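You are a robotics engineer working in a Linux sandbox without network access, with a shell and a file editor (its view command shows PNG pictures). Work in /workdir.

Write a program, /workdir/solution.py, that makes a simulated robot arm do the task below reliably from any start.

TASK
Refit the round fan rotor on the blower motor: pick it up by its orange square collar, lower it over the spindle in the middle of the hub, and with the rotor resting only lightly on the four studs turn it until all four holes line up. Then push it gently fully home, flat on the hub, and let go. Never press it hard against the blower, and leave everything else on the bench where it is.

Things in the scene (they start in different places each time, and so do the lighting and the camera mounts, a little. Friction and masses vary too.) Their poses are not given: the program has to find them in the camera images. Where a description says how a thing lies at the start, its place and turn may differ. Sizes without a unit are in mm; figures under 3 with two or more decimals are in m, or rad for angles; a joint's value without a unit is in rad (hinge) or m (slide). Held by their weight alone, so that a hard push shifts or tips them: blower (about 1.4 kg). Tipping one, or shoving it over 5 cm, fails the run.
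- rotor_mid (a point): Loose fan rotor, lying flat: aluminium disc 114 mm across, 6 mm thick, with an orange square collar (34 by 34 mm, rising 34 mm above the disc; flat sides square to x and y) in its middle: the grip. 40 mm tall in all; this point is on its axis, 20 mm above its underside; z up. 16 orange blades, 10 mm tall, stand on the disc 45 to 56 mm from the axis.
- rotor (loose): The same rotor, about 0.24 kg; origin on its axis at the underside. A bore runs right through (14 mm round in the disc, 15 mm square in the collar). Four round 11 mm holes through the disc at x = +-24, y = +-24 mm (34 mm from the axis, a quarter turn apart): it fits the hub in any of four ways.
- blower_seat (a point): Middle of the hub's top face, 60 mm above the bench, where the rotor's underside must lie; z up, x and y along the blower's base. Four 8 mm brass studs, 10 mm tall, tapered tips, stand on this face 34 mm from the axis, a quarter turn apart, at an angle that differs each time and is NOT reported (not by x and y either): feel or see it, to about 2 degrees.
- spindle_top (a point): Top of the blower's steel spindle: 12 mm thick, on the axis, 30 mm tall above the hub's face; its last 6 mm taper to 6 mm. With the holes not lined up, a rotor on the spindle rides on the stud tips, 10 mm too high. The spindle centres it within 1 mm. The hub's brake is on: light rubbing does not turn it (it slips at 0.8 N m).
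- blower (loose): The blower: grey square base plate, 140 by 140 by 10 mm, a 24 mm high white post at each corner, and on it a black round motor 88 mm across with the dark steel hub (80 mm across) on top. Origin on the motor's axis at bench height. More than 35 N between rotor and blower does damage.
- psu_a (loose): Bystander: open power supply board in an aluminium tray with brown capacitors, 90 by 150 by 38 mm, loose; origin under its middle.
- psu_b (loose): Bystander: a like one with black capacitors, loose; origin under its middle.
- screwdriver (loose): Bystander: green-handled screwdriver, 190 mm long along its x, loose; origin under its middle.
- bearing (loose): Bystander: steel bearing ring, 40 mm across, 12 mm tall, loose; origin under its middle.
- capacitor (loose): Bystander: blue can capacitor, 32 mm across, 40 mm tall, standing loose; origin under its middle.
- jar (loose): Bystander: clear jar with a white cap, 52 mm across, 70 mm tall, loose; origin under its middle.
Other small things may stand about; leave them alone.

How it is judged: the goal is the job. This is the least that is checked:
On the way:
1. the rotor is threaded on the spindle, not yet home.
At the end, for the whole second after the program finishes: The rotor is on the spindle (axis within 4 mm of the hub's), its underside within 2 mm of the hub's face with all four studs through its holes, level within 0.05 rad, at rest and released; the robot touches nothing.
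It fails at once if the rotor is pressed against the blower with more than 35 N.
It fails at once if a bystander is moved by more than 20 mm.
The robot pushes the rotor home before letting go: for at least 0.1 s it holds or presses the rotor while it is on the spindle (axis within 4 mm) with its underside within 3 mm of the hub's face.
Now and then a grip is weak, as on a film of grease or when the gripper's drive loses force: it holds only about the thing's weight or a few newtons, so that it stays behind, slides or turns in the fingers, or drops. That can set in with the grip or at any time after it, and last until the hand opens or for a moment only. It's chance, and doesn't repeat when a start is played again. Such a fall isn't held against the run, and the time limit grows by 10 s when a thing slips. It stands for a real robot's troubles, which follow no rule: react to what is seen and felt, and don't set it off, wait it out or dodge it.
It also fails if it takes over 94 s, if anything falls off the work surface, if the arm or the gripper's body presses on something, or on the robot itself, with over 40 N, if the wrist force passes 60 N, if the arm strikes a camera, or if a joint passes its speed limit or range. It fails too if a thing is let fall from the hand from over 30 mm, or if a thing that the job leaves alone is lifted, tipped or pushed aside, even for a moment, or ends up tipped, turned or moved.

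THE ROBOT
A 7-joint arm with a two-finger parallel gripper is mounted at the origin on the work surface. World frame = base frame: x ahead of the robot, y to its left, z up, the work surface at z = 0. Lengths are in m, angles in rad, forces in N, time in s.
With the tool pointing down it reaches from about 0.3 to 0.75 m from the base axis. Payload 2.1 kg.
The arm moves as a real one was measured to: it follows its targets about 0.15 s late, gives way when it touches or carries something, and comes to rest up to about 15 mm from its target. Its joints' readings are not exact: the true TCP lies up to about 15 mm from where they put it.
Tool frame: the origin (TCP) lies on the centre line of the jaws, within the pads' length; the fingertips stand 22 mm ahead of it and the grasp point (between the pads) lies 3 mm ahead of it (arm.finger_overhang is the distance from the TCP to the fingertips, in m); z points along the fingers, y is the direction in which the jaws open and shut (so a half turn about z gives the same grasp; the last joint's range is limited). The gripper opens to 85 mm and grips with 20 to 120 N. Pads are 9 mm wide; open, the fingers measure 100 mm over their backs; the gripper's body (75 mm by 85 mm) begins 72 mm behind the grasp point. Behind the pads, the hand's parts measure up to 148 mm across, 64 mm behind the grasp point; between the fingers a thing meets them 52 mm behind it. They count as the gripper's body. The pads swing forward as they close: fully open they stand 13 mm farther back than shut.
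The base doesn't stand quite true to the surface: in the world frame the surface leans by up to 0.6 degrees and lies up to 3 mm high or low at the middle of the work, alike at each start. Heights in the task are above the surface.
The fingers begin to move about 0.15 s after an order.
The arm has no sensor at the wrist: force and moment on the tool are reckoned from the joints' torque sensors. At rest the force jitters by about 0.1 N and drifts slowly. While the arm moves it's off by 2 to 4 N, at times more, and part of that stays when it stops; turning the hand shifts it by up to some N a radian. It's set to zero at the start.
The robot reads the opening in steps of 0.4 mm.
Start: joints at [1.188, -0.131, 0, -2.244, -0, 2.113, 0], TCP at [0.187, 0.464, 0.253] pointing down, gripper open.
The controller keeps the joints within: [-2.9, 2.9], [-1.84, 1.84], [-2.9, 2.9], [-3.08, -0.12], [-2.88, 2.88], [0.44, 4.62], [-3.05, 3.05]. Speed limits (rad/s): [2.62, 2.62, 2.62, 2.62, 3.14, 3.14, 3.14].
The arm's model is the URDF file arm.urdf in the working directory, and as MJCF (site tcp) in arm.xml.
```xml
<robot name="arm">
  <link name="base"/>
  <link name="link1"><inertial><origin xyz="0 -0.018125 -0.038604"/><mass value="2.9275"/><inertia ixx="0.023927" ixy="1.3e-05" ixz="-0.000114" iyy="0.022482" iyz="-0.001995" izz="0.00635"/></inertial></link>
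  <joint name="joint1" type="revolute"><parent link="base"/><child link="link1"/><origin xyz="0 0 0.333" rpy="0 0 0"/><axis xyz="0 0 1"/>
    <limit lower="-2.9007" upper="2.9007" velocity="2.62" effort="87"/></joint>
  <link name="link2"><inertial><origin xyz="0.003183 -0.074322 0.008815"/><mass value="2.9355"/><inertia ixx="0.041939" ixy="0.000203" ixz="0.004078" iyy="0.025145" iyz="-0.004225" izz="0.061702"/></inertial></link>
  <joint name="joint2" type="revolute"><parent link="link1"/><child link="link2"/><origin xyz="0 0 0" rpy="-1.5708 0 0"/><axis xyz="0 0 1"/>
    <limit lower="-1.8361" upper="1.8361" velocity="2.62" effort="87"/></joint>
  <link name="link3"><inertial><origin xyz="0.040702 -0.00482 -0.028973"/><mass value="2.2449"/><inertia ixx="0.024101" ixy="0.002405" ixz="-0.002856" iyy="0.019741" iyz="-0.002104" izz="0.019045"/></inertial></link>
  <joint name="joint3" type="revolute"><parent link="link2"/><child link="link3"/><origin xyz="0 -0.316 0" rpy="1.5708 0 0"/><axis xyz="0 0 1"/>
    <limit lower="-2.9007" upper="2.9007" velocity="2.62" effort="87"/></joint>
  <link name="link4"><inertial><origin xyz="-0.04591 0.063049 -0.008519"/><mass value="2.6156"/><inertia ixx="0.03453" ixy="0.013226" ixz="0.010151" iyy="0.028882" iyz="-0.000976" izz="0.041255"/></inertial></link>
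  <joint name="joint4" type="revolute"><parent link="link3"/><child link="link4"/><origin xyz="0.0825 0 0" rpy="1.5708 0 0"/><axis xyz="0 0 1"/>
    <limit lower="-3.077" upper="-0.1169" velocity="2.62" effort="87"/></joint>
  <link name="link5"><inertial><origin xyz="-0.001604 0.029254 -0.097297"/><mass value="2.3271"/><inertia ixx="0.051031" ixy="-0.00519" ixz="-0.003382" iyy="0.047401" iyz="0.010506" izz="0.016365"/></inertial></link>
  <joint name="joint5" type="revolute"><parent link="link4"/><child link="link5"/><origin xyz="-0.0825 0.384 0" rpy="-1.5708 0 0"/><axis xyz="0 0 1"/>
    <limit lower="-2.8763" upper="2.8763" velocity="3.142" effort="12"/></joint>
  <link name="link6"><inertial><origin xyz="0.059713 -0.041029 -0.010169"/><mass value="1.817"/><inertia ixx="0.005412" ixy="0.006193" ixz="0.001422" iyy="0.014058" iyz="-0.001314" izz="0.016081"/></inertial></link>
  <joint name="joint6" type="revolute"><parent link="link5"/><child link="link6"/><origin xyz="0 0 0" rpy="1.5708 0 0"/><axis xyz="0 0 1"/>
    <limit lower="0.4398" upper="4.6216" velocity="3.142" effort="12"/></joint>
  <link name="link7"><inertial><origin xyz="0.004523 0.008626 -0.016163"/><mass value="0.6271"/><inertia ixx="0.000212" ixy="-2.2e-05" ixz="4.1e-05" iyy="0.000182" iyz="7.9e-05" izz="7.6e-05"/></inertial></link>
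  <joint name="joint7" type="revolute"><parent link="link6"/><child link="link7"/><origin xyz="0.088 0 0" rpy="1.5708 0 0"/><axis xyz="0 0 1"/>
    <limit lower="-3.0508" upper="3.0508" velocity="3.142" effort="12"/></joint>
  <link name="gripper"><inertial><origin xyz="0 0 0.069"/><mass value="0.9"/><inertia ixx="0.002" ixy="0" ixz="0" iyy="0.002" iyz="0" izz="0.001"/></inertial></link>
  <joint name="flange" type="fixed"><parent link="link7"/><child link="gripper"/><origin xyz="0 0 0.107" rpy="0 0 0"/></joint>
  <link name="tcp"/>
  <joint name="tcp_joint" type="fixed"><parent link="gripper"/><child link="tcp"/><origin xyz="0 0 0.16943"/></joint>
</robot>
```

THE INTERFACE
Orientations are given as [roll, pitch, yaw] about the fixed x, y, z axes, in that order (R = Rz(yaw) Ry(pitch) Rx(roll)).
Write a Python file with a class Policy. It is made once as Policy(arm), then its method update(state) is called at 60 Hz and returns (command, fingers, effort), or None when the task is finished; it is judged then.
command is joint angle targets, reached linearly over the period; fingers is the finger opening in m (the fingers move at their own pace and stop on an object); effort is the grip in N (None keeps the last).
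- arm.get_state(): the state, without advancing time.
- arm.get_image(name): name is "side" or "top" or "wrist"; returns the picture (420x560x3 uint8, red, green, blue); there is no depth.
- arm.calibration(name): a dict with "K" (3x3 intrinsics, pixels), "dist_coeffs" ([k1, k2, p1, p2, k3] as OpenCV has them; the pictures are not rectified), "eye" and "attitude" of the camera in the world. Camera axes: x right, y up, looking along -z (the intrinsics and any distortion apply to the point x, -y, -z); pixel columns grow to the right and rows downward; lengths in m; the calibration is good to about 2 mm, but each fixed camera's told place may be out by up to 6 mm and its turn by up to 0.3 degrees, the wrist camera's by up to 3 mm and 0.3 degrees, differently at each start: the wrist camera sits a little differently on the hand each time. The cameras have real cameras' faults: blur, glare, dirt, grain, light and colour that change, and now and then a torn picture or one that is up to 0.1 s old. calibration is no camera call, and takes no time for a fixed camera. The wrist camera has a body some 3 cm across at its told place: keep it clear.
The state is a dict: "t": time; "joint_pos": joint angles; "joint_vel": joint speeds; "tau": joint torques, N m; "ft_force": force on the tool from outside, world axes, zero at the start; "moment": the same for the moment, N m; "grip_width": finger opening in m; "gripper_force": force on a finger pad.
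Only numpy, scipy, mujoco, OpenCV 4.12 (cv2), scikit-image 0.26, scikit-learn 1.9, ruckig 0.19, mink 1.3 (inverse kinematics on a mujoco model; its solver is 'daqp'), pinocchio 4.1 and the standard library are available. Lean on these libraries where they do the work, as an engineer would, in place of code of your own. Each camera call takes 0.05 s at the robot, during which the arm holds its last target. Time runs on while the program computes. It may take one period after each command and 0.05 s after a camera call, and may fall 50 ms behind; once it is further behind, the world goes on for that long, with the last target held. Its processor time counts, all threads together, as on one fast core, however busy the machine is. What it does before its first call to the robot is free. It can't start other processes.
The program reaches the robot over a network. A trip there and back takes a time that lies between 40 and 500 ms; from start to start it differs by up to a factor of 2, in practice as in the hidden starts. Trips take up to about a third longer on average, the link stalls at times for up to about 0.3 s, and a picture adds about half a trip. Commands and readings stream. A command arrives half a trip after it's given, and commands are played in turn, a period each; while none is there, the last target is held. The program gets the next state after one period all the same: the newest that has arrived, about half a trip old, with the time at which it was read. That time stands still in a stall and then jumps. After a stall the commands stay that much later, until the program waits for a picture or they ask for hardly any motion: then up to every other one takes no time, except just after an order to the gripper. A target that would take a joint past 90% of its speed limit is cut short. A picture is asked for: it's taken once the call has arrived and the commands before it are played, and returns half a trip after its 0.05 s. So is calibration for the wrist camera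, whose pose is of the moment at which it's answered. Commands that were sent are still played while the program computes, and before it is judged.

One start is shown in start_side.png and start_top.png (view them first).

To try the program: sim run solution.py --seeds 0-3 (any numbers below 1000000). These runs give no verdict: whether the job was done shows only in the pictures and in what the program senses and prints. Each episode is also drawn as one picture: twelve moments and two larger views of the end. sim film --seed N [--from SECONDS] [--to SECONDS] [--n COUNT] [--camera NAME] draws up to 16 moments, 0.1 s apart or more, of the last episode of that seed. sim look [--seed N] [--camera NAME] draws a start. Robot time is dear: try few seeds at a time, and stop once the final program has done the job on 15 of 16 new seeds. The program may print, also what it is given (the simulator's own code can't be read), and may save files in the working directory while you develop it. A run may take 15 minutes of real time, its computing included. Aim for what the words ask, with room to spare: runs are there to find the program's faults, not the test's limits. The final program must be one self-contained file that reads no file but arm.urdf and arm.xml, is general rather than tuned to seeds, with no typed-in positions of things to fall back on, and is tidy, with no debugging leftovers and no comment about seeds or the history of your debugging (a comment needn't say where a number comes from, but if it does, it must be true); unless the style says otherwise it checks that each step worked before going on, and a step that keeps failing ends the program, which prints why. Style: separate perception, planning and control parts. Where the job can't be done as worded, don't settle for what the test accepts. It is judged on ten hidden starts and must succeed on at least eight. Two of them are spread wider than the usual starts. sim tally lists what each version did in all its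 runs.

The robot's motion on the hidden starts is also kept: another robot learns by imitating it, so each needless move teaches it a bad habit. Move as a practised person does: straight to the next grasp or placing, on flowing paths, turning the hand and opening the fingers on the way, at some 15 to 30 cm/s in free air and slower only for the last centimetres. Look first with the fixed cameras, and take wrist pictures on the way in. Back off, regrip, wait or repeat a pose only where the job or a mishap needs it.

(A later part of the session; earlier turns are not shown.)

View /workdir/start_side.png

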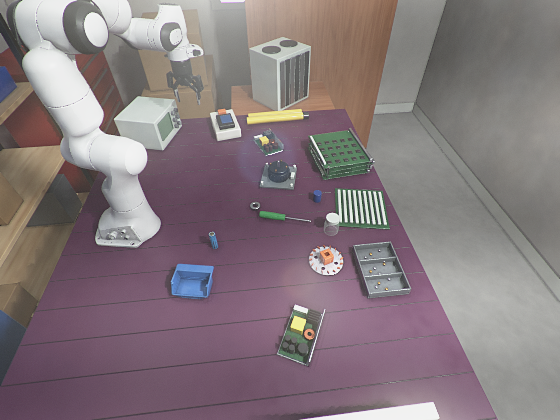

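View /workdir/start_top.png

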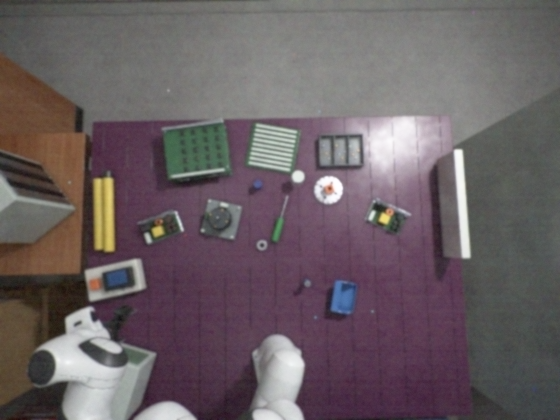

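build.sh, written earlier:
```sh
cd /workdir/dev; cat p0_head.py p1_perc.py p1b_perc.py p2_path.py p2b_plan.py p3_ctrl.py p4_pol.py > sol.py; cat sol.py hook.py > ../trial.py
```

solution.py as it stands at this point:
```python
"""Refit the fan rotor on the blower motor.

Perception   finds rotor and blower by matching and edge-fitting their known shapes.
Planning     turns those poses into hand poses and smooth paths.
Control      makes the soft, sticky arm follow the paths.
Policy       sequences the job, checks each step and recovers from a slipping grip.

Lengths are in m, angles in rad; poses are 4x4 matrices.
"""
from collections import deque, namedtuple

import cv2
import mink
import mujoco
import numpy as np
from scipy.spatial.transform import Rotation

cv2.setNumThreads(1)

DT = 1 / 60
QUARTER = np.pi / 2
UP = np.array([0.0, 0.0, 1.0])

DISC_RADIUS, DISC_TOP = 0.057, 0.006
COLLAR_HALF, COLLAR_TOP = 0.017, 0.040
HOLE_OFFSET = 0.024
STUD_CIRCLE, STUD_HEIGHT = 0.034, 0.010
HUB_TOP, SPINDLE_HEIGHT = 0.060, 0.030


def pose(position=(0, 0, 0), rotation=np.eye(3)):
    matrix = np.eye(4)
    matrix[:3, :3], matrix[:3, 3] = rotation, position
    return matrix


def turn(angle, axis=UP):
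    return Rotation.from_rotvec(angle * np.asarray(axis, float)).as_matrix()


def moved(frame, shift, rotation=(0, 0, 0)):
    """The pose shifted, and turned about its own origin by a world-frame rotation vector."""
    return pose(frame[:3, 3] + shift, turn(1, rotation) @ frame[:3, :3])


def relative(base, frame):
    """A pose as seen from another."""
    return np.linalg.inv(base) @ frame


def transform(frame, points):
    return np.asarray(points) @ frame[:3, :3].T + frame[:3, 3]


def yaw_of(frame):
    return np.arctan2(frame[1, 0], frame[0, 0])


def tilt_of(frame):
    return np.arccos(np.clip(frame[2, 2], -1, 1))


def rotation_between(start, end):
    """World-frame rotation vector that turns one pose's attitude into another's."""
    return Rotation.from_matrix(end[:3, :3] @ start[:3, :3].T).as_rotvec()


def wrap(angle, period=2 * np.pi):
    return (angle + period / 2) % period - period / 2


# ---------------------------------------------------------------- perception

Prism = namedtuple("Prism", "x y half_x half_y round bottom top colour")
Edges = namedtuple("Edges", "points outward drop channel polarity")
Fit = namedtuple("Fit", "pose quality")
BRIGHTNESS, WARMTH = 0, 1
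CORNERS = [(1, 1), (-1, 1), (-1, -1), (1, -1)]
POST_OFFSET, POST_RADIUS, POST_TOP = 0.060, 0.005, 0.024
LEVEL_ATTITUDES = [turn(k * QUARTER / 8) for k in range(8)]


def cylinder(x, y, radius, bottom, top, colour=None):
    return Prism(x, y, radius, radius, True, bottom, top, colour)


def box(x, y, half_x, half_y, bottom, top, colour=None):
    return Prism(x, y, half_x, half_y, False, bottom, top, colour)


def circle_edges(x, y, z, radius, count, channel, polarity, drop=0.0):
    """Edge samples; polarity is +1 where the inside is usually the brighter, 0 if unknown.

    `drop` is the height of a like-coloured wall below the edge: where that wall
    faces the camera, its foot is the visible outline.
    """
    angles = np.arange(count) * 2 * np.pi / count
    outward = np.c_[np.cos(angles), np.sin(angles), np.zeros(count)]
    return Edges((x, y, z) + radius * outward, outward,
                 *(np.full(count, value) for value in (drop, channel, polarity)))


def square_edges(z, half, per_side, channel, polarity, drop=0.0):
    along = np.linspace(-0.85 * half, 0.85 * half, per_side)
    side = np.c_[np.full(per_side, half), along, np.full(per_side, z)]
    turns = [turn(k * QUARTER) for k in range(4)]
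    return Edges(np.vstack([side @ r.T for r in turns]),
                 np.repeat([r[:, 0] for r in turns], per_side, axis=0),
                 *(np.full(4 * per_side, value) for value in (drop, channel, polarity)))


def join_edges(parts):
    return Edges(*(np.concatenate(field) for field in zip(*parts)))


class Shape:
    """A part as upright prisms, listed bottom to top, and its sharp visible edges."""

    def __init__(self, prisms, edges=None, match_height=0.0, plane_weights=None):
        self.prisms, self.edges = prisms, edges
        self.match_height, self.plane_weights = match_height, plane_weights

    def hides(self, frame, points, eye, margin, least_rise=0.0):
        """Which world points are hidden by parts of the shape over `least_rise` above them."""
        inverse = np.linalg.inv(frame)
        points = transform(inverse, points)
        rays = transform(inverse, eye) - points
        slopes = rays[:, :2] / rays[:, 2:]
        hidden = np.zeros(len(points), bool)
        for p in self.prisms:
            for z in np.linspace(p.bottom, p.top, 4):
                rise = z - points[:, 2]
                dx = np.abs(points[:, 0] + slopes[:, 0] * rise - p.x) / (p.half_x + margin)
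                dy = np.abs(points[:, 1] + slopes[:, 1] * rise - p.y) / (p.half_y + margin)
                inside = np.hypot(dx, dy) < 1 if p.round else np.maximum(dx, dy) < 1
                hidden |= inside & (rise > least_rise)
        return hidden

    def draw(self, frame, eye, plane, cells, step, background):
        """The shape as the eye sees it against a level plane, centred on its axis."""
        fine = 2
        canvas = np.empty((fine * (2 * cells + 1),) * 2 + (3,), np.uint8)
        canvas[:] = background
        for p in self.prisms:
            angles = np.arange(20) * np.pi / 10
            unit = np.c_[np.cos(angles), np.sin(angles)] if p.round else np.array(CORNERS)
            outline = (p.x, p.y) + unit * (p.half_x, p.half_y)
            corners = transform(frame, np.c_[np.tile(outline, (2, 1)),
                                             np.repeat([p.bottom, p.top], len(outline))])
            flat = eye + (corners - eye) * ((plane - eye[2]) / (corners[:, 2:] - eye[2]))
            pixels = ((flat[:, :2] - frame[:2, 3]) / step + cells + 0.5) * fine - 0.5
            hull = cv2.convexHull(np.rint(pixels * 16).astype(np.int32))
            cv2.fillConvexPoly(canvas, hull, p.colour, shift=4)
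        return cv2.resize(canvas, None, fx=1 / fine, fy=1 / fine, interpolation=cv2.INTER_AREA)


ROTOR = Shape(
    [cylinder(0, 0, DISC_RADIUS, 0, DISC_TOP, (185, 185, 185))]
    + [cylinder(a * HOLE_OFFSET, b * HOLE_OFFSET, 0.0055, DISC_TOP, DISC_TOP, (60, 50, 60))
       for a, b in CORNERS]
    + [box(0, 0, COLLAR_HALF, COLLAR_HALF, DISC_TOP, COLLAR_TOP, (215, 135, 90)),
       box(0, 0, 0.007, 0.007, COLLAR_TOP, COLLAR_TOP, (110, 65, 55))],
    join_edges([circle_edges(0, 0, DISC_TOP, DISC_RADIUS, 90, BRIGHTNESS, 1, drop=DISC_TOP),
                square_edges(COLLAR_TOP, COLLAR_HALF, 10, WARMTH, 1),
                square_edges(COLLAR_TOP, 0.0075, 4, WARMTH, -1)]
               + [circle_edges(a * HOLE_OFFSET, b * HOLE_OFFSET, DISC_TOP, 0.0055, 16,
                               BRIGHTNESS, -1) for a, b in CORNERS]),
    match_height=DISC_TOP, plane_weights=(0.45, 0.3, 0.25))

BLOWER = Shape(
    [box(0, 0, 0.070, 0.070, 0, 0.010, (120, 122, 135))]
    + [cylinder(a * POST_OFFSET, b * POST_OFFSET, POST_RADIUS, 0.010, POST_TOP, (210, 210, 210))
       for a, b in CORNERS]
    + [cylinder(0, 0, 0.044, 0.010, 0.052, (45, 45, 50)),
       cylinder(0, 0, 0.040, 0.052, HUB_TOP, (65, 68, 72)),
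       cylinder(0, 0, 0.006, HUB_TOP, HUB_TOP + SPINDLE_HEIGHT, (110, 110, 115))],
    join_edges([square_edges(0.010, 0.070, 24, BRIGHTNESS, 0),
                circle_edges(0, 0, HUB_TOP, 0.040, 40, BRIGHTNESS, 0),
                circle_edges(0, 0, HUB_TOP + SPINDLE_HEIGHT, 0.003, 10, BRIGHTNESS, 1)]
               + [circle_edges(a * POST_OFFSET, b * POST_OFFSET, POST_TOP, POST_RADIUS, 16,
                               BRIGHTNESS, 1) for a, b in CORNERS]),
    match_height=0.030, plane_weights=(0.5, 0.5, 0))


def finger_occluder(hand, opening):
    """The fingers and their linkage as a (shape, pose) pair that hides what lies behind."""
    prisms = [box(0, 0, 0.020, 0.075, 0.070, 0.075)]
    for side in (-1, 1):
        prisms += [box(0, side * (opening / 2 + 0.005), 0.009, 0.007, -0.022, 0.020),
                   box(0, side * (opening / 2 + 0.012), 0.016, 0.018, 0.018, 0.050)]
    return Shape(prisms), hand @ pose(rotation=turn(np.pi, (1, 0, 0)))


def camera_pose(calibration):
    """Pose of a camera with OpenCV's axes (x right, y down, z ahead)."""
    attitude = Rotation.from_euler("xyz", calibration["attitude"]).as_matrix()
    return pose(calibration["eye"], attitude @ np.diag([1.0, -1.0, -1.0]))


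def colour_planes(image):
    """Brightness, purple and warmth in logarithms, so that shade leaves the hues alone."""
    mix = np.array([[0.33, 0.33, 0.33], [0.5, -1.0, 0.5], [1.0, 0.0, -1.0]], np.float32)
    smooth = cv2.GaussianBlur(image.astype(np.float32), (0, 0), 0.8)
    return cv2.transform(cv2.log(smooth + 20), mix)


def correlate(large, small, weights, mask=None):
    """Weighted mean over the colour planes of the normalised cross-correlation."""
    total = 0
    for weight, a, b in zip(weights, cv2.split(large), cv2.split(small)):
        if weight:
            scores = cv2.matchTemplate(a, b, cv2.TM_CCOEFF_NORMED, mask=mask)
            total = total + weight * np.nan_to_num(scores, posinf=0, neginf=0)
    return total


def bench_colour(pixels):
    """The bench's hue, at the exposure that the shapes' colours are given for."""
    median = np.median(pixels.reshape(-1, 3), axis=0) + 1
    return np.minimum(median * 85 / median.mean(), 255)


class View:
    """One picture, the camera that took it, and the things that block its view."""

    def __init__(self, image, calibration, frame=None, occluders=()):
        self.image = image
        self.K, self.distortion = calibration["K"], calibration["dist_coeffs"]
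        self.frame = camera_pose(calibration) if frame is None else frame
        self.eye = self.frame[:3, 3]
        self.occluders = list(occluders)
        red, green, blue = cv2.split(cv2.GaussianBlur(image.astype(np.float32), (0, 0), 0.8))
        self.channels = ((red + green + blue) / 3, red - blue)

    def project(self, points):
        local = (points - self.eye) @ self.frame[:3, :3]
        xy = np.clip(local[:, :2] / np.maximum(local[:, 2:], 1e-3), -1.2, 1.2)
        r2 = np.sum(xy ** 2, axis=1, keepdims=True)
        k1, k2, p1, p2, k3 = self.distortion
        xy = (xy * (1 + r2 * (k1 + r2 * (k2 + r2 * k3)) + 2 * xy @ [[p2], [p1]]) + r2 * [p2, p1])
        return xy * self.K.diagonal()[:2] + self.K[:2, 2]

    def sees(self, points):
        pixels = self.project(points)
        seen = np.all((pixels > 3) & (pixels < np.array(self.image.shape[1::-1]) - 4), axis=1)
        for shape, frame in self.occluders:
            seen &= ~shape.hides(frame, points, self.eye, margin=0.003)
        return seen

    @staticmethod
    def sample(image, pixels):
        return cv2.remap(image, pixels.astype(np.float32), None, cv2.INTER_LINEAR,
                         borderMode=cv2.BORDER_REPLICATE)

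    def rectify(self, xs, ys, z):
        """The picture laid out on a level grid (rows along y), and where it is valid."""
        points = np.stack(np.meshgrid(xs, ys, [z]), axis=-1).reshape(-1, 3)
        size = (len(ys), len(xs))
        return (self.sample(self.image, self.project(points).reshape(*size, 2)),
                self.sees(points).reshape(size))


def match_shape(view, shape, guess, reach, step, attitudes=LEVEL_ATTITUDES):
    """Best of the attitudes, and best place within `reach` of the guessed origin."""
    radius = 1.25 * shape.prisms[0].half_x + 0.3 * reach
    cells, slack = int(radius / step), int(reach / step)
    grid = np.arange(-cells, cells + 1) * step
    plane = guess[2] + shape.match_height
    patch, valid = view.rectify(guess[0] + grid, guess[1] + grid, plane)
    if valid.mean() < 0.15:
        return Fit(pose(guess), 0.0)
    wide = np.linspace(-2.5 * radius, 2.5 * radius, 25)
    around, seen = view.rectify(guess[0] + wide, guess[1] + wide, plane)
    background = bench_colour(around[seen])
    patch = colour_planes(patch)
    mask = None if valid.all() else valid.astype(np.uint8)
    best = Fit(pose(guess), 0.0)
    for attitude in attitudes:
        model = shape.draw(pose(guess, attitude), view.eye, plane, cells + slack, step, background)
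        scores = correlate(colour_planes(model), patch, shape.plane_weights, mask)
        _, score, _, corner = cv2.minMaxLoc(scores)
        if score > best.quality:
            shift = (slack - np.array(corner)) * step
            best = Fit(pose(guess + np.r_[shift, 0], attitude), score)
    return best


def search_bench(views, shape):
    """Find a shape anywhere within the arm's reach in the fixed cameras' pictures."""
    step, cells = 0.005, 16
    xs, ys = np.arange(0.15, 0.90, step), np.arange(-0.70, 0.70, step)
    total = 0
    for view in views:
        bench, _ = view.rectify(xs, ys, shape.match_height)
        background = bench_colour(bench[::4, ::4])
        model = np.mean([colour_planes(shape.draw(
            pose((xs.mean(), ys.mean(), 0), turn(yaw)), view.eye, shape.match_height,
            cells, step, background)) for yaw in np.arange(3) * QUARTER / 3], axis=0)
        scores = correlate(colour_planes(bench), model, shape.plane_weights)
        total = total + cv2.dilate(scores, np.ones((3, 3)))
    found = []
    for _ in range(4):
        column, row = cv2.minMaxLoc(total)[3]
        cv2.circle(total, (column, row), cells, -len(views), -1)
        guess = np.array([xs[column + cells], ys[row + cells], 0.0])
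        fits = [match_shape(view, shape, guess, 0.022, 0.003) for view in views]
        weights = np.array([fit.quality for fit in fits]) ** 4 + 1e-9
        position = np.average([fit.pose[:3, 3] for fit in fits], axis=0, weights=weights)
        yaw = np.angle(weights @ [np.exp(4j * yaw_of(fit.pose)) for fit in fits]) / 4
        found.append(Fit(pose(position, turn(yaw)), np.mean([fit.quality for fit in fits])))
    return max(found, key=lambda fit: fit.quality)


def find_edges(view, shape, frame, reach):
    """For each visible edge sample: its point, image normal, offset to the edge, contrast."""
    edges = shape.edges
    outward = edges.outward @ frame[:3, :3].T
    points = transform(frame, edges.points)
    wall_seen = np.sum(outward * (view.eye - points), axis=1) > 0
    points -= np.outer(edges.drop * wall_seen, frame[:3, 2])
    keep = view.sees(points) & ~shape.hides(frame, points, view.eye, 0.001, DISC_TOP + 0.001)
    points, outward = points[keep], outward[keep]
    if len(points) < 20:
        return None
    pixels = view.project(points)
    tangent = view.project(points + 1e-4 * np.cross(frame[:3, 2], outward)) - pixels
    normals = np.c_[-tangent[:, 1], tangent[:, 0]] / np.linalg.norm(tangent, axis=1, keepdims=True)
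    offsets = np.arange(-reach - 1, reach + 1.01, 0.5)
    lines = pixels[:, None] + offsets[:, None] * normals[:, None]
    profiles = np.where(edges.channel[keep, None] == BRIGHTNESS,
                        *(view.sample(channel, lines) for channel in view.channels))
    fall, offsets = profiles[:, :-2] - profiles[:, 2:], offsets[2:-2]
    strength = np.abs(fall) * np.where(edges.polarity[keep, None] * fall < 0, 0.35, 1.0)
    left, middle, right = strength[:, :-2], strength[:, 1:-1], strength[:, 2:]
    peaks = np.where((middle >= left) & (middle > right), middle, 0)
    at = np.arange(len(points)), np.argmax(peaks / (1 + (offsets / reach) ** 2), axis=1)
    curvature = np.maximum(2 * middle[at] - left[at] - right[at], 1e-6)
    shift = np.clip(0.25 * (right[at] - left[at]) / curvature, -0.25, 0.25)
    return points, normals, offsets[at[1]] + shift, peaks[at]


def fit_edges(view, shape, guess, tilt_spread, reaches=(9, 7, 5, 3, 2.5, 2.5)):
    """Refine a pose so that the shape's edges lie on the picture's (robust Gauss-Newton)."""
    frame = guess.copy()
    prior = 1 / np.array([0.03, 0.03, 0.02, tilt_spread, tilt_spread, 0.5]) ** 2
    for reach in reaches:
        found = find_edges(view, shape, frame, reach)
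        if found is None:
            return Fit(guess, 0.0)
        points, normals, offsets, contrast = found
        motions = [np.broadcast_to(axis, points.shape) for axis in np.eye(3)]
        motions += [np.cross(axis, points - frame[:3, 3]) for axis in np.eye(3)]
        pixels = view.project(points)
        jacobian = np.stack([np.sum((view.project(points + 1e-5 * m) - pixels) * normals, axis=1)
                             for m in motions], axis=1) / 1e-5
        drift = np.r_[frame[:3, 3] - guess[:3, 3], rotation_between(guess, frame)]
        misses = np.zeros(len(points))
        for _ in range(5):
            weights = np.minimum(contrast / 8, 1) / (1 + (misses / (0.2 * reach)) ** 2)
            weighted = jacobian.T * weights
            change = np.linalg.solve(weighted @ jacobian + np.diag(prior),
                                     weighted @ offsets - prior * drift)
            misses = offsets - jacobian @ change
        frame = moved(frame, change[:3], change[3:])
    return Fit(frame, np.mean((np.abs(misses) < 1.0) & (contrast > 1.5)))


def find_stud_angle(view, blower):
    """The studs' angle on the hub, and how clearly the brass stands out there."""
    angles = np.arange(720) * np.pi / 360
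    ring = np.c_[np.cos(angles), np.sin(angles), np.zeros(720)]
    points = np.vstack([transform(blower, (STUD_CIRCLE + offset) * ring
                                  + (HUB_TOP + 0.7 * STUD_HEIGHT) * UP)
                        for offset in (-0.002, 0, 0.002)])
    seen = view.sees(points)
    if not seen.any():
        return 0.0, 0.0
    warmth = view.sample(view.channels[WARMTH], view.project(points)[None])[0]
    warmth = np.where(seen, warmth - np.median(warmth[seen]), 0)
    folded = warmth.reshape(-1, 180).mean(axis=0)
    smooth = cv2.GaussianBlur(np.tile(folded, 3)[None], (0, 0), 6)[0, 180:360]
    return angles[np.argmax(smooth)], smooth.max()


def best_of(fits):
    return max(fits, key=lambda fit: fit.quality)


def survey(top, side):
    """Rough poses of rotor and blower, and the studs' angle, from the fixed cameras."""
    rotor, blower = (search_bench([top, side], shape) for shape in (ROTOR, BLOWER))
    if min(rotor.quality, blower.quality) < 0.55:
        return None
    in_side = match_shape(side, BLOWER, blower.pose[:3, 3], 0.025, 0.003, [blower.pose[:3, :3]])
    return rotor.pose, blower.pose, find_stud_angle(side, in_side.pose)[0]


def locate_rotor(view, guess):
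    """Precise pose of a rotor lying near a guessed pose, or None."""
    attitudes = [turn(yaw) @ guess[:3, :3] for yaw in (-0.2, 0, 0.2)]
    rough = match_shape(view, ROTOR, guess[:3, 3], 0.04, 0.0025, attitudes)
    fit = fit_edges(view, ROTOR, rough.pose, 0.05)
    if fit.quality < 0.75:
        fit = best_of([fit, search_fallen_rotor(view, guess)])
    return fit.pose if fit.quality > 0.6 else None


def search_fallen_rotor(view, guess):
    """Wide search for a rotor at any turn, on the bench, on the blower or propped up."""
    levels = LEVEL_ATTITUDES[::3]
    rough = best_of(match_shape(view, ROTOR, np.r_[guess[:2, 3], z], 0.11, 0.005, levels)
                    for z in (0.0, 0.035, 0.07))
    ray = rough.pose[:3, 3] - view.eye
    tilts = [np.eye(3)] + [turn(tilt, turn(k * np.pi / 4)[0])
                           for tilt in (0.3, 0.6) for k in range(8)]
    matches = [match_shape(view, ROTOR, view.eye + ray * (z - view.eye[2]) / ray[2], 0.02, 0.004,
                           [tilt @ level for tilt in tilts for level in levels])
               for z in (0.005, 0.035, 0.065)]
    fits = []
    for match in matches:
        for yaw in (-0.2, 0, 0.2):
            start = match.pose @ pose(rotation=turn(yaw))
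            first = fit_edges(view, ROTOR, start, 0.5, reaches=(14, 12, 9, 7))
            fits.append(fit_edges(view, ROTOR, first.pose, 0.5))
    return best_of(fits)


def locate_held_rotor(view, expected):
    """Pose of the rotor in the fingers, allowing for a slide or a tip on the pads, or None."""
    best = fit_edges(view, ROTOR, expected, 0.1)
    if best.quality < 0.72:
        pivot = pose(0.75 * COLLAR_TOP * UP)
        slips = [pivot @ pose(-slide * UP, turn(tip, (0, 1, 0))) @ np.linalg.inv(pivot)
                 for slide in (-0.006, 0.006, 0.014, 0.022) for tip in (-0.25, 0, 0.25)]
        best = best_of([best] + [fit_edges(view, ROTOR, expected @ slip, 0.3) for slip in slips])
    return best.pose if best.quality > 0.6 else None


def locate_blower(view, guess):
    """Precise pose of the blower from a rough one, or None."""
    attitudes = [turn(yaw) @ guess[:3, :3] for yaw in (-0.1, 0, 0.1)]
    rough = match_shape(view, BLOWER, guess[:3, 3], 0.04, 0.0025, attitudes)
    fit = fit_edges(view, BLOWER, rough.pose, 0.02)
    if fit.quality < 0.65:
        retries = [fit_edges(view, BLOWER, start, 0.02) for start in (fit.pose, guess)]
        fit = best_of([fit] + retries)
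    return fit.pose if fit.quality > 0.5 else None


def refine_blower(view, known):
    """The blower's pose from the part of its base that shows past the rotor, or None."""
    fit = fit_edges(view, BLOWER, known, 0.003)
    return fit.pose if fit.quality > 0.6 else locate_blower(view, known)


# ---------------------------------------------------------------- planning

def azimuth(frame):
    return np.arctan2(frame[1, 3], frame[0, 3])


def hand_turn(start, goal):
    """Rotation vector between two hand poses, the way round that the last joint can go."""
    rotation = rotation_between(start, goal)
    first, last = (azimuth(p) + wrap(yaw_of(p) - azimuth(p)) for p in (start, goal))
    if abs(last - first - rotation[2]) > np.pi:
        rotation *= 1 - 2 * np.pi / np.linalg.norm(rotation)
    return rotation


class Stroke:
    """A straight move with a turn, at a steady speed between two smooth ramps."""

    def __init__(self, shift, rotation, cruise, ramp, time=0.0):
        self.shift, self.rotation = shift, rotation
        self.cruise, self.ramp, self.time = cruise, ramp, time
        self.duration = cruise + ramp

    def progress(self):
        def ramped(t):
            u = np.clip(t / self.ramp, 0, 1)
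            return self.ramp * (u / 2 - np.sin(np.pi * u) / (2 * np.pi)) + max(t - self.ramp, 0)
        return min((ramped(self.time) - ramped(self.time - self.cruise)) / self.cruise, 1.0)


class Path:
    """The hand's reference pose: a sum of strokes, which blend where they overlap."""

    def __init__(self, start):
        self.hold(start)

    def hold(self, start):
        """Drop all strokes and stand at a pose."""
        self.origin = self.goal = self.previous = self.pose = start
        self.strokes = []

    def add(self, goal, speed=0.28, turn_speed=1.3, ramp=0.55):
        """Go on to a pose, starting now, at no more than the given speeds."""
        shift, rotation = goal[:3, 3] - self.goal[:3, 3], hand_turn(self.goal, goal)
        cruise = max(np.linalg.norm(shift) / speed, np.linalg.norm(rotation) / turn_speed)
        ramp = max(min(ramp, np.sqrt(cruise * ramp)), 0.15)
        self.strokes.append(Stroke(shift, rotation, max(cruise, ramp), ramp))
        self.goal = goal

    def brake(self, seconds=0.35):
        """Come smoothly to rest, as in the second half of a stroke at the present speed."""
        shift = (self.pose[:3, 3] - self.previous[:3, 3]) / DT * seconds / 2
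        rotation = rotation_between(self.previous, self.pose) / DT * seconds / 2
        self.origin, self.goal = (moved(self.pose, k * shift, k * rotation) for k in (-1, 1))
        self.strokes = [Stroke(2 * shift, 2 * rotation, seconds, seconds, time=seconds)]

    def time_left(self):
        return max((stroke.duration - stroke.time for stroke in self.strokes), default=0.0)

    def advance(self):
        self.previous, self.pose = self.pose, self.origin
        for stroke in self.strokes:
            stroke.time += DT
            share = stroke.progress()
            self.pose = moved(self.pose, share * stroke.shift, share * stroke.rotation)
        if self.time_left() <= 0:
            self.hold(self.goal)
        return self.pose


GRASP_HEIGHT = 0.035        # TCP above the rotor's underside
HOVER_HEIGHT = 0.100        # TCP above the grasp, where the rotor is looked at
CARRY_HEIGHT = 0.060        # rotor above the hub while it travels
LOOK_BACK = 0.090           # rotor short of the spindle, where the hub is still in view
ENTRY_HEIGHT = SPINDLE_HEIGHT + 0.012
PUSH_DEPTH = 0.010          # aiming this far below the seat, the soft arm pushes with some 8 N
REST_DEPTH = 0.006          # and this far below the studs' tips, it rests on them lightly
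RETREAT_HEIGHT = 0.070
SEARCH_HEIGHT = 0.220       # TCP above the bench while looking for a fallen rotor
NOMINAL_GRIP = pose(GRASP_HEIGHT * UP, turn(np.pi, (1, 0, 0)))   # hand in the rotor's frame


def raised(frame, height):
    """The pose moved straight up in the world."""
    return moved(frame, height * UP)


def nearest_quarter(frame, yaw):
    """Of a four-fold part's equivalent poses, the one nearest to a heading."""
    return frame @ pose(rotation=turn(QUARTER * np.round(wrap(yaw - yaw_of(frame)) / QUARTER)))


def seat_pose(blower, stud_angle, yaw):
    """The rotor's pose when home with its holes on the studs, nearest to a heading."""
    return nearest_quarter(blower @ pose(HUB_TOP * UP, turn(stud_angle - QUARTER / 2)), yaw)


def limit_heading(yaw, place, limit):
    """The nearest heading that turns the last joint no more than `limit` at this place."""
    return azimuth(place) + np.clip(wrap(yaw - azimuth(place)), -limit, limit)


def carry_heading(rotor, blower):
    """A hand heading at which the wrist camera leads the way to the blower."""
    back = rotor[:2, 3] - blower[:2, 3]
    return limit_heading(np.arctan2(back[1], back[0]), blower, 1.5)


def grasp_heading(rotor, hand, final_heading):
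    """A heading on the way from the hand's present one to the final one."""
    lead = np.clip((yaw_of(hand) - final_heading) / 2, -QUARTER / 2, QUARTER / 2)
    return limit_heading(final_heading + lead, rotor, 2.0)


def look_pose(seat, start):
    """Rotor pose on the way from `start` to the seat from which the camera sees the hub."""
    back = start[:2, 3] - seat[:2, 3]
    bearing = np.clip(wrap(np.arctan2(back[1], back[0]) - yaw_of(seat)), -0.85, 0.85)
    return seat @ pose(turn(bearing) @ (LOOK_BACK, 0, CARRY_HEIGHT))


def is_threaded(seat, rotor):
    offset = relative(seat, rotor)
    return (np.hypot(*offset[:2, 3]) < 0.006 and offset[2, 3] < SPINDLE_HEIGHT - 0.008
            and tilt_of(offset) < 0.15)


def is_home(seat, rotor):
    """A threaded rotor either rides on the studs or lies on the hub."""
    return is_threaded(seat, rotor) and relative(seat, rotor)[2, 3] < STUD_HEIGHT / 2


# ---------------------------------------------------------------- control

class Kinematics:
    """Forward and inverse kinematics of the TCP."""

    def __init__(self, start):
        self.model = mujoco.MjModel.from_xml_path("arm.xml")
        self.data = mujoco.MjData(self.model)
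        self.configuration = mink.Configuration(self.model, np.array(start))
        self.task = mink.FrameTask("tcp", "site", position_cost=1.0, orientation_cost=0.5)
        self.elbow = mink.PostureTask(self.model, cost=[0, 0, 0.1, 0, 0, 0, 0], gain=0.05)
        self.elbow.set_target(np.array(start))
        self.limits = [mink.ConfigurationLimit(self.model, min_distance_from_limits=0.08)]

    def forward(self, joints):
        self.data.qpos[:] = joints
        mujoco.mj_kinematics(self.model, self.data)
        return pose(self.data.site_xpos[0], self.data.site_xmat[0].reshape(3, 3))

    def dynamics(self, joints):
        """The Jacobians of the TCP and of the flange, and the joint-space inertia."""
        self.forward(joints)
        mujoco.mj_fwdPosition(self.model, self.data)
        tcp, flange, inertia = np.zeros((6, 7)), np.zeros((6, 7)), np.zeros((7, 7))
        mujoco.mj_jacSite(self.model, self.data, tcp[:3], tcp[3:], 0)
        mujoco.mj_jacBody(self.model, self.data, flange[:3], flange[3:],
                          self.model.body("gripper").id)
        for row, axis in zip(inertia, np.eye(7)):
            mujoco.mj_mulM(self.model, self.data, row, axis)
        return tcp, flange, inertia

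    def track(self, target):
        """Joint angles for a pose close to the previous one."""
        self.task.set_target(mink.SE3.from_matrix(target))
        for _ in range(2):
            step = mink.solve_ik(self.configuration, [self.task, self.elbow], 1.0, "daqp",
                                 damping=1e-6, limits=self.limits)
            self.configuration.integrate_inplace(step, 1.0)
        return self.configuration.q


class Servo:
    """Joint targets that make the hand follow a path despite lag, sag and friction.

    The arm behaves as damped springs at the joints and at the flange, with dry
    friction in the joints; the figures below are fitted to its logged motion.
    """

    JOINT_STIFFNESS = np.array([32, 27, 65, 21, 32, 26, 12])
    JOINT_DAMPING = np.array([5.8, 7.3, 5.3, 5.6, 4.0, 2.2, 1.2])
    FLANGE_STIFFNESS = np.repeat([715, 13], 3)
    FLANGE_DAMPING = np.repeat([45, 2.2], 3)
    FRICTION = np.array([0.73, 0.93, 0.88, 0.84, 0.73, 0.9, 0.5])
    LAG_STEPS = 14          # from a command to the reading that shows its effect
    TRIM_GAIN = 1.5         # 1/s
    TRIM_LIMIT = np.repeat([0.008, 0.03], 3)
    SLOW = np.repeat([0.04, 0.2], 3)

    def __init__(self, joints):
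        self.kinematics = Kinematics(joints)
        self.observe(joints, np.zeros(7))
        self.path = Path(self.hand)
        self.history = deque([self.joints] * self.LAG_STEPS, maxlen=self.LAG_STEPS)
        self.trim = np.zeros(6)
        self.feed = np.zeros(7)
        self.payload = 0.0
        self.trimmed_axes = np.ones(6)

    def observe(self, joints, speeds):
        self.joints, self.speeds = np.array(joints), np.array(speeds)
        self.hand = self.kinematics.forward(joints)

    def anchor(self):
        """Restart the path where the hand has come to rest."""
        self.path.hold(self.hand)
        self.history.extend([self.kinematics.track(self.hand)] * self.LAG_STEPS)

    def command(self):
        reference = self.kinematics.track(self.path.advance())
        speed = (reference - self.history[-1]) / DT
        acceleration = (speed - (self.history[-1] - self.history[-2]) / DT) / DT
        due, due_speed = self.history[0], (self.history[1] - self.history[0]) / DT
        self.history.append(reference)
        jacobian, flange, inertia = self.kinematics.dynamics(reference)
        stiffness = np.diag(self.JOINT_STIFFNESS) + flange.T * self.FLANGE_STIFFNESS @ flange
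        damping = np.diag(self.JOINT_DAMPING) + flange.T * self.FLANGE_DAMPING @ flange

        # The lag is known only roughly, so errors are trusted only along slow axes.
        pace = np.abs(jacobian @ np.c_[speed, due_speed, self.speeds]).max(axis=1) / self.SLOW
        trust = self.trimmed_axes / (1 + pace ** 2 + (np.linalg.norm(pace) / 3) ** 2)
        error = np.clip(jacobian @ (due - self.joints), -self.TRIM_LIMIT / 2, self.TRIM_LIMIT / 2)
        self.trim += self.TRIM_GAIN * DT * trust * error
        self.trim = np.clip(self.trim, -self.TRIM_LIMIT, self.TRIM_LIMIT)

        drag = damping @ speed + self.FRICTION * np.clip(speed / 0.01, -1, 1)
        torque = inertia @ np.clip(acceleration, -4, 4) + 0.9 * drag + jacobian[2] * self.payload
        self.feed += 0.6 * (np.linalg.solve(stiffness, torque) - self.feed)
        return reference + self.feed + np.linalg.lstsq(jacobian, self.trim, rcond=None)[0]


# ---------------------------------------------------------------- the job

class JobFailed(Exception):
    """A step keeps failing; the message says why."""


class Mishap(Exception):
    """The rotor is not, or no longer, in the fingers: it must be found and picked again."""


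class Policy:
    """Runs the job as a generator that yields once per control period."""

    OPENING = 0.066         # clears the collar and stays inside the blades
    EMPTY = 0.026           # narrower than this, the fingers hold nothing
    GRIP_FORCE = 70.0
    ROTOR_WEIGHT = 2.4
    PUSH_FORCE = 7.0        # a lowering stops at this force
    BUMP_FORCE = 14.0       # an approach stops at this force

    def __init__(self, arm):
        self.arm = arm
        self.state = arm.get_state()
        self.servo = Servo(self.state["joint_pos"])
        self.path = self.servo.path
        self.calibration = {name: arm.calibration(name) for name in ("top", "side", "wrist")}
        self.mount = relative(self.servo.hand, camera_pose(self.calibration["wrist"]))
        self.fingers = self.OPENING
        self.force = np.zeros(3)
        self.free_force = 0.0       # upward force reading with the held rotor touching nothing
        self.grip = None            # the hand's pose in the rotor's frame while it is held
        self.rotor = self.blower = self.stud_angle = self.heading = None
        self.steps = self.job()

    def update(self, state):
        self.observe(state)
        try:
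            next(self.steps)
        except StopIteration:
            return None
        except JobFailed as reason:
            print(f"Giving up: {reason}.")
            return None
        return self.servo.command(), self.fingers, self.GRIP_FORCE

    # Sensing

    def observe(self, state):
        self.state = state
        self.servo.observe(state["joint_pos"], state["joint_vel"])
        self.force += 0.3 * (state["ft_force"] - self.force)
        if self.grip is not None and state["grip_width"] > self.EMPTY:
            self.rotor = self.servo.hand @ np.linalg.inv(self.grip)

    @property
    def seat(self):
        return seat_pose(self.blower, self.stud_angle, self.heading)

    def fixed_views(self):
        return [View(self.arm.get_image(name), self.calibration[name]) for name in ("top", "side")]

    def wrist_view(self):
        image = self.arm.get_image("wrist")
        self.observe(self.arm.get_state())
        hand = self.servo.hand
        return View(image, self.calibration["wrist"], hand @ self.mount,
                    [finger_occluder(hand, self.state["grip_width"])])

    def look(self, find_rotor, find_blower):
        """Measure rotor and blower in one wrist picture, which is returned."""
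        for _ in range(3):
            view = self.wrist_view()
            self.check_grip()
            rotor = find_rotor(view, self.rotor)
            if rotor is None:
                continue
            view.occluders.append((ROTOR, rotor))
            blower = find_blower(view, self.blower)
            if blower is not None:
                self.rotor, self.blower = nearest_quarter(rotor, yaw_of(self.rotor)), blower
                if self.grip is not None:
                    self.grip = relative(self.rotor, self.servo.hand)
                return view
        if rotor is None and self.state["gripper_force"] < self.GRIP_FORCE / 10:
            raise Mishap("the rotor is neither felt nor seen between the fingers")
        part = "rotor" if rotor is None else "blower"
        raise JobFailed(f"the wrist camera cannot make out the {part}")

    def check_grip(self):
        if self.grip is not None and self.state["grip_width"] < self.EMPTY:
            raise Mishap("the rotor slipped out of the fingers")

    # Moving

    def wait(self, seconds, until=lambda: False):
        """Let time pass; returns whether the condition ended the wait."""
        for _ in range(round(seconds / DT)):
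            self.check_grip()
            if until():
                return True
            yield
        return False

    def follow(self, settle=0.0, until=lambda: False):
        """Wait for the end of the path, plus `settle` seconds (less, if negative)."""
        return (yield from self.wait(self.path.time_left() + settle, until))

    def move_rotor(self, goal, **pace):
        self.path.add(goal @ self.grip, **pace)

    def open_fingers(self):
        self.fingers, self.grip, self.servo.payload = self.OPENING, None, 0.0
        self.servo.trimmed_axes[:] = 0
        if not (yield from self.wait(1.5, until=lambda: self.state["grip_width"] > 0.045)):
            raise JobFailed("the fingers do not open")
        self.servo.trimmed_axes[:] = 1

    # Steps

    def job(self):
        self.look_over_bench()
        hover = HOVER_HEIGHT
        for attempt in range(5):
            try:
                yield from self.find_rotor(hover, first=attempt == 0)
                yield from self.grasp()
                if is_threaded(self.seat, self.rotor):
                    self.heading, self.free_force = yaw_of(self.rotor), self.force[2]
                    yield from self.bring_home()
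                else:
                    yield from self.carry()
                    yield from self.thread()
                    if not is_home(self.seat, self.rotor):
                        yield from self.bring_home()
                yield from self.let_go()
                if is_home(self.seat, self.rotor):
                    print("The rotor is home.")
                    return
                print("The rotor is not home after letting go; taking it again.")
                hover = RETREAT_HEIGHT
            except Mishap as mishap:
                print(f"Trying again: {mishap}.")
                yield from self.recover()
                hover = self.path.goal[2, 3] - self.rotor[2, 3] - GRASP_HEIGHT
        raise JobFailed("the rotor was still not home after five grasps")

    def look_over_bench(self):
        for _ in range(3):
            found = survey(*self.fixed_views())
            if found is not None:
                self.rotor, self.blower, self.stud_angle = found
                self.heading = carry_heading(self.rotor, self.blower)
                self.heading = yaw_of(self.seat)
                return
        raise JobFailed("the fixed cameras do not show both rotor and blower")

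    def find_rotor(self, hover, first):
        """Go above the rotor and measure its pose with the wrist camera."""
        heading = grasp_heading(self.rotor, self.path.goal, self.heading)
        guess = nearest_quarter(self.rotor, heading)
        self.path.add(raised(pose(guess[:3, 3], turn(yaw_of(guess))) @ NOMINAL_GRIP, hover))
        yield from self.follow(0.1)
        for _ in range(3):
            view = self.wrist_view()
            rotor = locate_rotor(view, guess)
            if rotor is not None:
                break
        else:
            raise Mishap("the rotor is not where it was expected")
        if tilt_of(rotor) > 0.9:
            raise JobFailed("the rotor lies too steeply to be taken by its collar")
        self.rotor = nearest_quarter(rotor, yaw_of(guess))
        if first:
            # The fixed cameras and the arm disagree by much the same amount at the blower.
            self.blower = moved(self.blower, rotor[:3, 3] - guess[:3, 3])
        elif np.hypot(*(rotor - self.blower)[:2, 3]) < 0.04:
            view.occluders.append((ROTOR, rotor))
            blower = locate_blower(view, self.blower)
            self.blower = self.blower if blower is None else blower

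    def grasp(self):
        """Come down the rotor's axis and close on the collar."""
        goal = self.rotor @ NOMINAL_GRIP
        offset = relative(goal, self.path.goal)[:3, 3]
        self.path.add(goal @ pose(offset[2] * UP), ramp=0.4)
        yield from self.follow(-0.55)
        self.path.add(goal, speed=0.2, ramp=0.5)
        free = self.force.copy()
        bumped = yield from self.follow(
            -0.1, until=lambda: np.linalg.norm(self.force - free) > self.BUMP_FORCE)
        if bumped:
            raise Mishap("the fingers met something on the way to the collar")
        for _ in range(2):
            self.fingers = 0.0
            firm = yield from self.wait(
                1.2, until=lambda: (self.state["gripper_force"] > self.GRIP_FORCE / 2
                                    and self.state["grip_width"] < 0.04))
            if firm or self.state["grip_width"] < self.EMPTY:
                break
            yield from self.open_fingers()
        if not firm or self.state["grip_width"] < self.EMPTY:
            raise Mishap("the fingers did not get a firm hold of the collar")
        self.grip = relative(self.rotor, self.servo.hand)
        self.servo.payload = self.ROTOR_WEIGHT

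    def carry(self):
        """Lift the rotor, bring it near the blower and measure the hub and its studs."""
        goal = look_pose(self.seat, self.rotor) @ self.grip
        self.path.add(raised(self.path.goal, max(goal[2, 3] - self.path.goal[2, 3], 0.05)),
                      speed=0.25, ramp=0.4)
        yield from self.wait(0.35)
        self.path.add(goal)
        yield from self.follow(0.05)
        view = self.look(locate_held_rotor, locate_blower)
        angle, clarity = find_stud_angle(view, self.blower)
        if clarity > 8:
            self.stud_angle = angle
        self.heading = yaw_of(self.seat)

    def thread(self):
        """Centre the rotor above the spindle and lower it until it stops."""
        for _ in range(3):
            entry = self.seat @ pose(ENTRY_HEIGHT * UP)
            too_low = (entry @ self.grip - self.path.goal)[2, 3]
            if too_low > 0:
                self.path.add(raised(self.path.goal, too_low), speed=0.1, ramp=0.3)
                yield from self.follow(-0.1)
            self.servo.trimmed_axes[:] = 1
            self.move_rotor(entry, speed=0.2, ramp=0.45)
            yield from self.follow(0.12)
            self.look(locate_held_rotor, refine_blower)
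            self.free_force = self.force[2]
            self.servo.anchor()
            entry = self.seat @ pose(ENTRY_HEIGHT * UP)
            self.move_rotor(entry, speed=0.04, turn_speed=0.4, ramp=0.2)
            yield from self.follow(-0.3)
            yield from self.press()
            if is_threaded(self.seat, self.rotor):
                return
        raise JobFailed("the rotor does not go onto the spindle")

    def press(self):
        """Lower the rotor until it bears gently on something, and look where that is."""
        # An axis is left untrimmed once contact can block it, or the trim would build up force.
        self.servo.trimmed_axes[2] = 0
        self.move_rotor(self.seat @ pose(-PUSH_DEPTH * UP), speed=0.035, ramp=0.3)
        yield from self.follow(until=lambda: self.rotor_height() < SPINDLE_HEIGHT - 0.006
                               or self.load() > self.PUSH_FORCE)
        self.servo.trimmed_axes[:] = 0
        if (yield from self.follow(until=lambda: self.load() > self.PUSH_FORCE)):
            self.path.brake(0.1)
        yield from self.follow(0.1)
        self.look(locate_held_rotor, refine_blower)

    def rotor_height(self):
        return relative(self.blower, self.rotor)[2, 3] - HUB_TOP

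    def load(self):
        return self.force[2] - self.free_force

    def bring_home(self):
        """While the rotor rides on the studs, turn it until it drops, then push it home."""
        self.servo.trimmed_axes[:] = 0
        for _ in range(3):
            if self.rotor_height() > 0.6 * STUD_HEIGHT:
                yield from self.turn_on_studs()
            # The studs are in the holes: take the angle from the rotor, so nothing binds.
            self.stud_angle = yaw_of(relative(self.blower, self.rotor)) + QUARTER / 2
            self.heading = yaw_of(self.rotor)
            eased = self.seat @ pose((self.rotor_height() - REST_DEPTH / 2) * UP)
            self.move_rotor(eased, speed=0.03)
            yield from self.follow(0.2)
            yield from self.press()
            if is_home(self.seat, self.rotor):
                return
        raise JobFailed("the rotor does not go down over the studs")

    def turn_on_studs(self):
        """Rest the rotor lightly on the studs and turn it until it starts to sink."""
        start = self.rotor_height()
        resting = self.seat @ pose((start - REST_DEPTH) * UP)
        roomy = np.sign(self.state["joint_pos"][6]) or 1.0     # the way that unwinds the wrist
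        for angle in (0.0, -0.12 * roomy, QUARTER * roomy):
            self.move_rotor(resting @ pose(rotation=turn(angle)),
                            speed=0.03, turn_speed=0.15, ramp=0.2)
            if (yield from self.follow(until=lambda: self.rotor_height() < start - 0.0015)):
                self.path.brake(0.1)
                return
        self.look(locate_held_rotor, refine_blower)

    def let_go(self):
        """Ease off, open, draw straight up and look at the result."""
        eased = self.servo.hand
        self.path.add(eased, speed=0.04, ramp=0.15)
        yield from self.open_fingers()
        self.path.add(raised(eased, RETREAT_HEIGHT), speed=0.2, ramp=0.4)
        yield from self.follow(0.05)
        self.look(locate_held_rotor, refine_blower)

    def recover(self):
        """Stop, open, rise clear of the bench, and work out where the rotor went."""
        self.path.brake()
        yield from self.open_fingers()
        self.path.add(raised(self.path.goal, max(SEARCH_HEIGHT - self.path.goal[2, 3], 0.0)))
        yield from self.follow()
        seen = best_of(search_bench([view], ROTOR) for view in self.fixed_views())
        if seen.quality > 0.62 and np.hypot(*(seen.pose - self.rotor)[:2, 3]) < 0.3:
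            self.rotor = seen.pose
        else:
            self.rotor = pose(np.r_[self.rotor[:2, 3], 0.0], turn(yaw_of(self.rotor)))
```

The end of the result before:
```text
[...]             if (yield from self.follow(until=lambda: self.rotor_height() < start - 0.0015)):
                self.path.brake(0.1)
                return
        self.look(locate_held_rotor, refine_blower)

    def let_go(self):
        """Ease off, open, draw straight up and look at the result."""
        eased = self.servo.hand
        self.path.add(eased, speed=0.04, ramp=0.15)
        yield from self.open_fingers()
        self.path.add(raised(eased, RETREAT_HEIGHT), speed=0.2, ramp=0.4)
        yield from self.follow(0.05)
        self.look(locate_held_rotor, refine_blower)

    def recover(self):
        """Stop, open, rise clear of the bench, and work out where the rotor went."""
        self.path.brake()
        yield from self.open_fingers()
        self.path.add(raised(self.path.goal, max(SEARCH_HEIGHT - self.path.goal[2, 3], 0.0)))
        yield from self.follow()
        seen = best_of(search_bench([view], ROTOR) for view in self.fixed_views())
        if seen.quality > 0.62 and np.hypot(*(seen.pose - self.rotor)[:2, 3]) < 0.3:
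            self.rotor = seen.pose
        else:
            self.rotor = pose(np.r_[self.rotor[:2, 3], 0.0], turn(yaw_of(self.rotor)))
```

```bash
cd /workdir/dev; python3 - <<'E'
def sub(f,*pairs):
    s=open(f).read()
    for a,b in pairs:
        assert a in s,(f,a); s=s.replace(a,b)
    open(f,'w').write(s)
sub('p0_head.py',('''def wrap(angle, period=2 * np.pi):
    return (angle + period / 2) % period - period / 2''','''def wrap(angle):
    return (angle + np.pi) % (2 * np.pi) - np.pi'''))
sub('p1b_perc.py',('''def best_of(fits):
    return max(fits, key=lambda fit: fit.quality)


''',''))
sub('p1_perc.py',("return max(found, key=lambda fit: fit.quality)","return best_of(found)"),("def match_shape",'''def best_of(fits):
    return max(fits, key=lambda fit: fit.quality)


def match_shape'''),("per_side, channel, polarity, drop=0.0)","per_side, channel, polarity)"),("np.full(4 * per_side, value) for value in (drop,","np.full(4 * per_side, value) for value in (0.0,"),
("xy = (xy * (1 + r2 * (k1 + r2 * (k2 + r2 * k3)) + 2 * xy @ [[p2], [p1]]) + r2 * [p2, p1])","xy = xy * (1 + r2 * (k1 + r2 * (k2 + r2 * k3)) + 2 * xy @ [[p2], [p1]]) + r2 * [p2, p1]"),
("Fit = namedtuple(\"Fit\", \"pose quality\")","Fit = namedtuple(\"Fit\", \"pose quality\")      # quality: 0 (no likeness) to 1"))
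sub('p4_pol.py',('''            # The studs are in the holes: take the angle from the rotor, so nothing binds.
            self.stud_angle = yaw_of(relative(self.blower, self.rotor)) + QUARTER / 2
            self.heading = yaw_of(self.rotor)
            eased = self.seat @ pose((self.rotor_height() - REST_DEPTH / 2) * UP)
            self.move_rotor(eased, speed=0.03)
            yield from self.follow(0.2)
            yield from self.press()
''','''            # Push at the angle the rotor has found, so that the studs do not bind in the holes.
            seat = self.seat @ pose(rotation=turn(yaw_of(relative(self.seat, self.rotor))))
            self.move_rotor(seat @ pose((self.rotor_height() - REST_DEPTH / 2) * UP), speed=0.03)
            yield from self.follow(0.2)
            yield from self.press(seat)
'''),("yield from self.press()","yield from self.press(self.seat)"),("def press(self):","def press(self, seat):"),("self.move_rotor(self.seat @ pose(-PUSH_DEPTH","self.move_rotor(seat @ pose(-PUSH_DEPTH"),
('''        self.rotor = self.blower = self.stud_angle = self.heading = None
''','''        self.rotor = self.blower = None     # latest estimates of their poses
        self.stud_angle = None      # about the blower's axis, from its x
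        self.heading = None         # picks which of the four ways the rotor goes on
'''))
E
sh build.sh; grep -v '#DBG' sol.py | python3 -c "import sys; print(sys.stdin.read().rstrip())" > ../solution.py; awk 'length>100' ../solution.py; cd ..; sim run solution.py --seeds 100-107
```

```text
seed 100: ran (13.92 s, 0.2 s of it while the program computed)
  peaks (forces smoothed over 0.04 s; joint_speed as a share of its limit): {'wrist_N': 9.16, 'joint_speed': 0.26}
  printed:
    The rotor is home.
seed 101: ran (14.6 s, 0.17 s of it while the program computed)
  peaks (forces smoothed over 0.04 s; joint_speed as a share of its limit): {'wrist_N': 8.46, 'joint_speed': 0.3}
  printed:
    The rotor is home.
seed 102: ran (13.99 s, 0.12 s of it while the program computed)
  peaks (forces smoothed over 0.04 s; joint_speed as a share of its limit): {'wrist_N': 10.97, 'joint_speed': 0.53}
  printed:
    The rotor is home.
seed 103: ran (14.21 s, 0.33 s of it while the program computed)
  peaks (forces smoothed over 0.04 s; joint_speed as a share of its limit): {'wrist_N': 7.7, 'joint_speed': 0.3}
  printed:
    The rotor is home.
seed 104: ran (13.44 s, 0.28 s of it while the program computed)
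  peaks (forces smoothed over 0.04 s; joint_speed as a share of its limit): {'wrist_N': 10.84, 'joint_speed': 0.26}
  printed:
    The rotor is home.
seed 105: ran (14.69 s, 0.18 s of it while the program computed)
  peaks (forces smoothed over 0.04 s; joint_speed as a share of its limit): {'wrist_N': 11.23, 'joint_speed': 0.42}
  printed:
    The rotor is home.
seed 106: ran (14.32 s, 0.19 s of it while the program computed)
  peaks (forces smoothed over 0.04 s; joint_speed as a share of its limit): {'wrist_N': 7.1, 'joint_speed': 0.28}
  printed:
    The rotor is home.
seed 107: ran (14.67 s, 0.34 s of it while the program computed)
  peaks (forces smoothed over 0.04 s; joint_speed as a share of its limit): {'wrist_N': 10.41, 'joint_speed': 0.26}
  printed:
    The rotor is home.
seed 100 drawn, picture: /workdir/pics/film_26_100.png
seed 101 drawn, picture: /workdir/pics/film_26_101.png
seed 102 drawn, picture: /workdir/pics/film_26_102.png
seed 103 drawn, picture: /workdir/pics/film_26_103.png
seed 104 drawn, picture: /workdir/pics/film_26_104.png
seed 105 drawn, picture: /workdir/pics/film_26_105.png
seed 106 drawn, picture: /workdir/pics/film_26_106.png
seed 107 drawn, picture: /workdir/pics/film_26_107.png
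8 run
```

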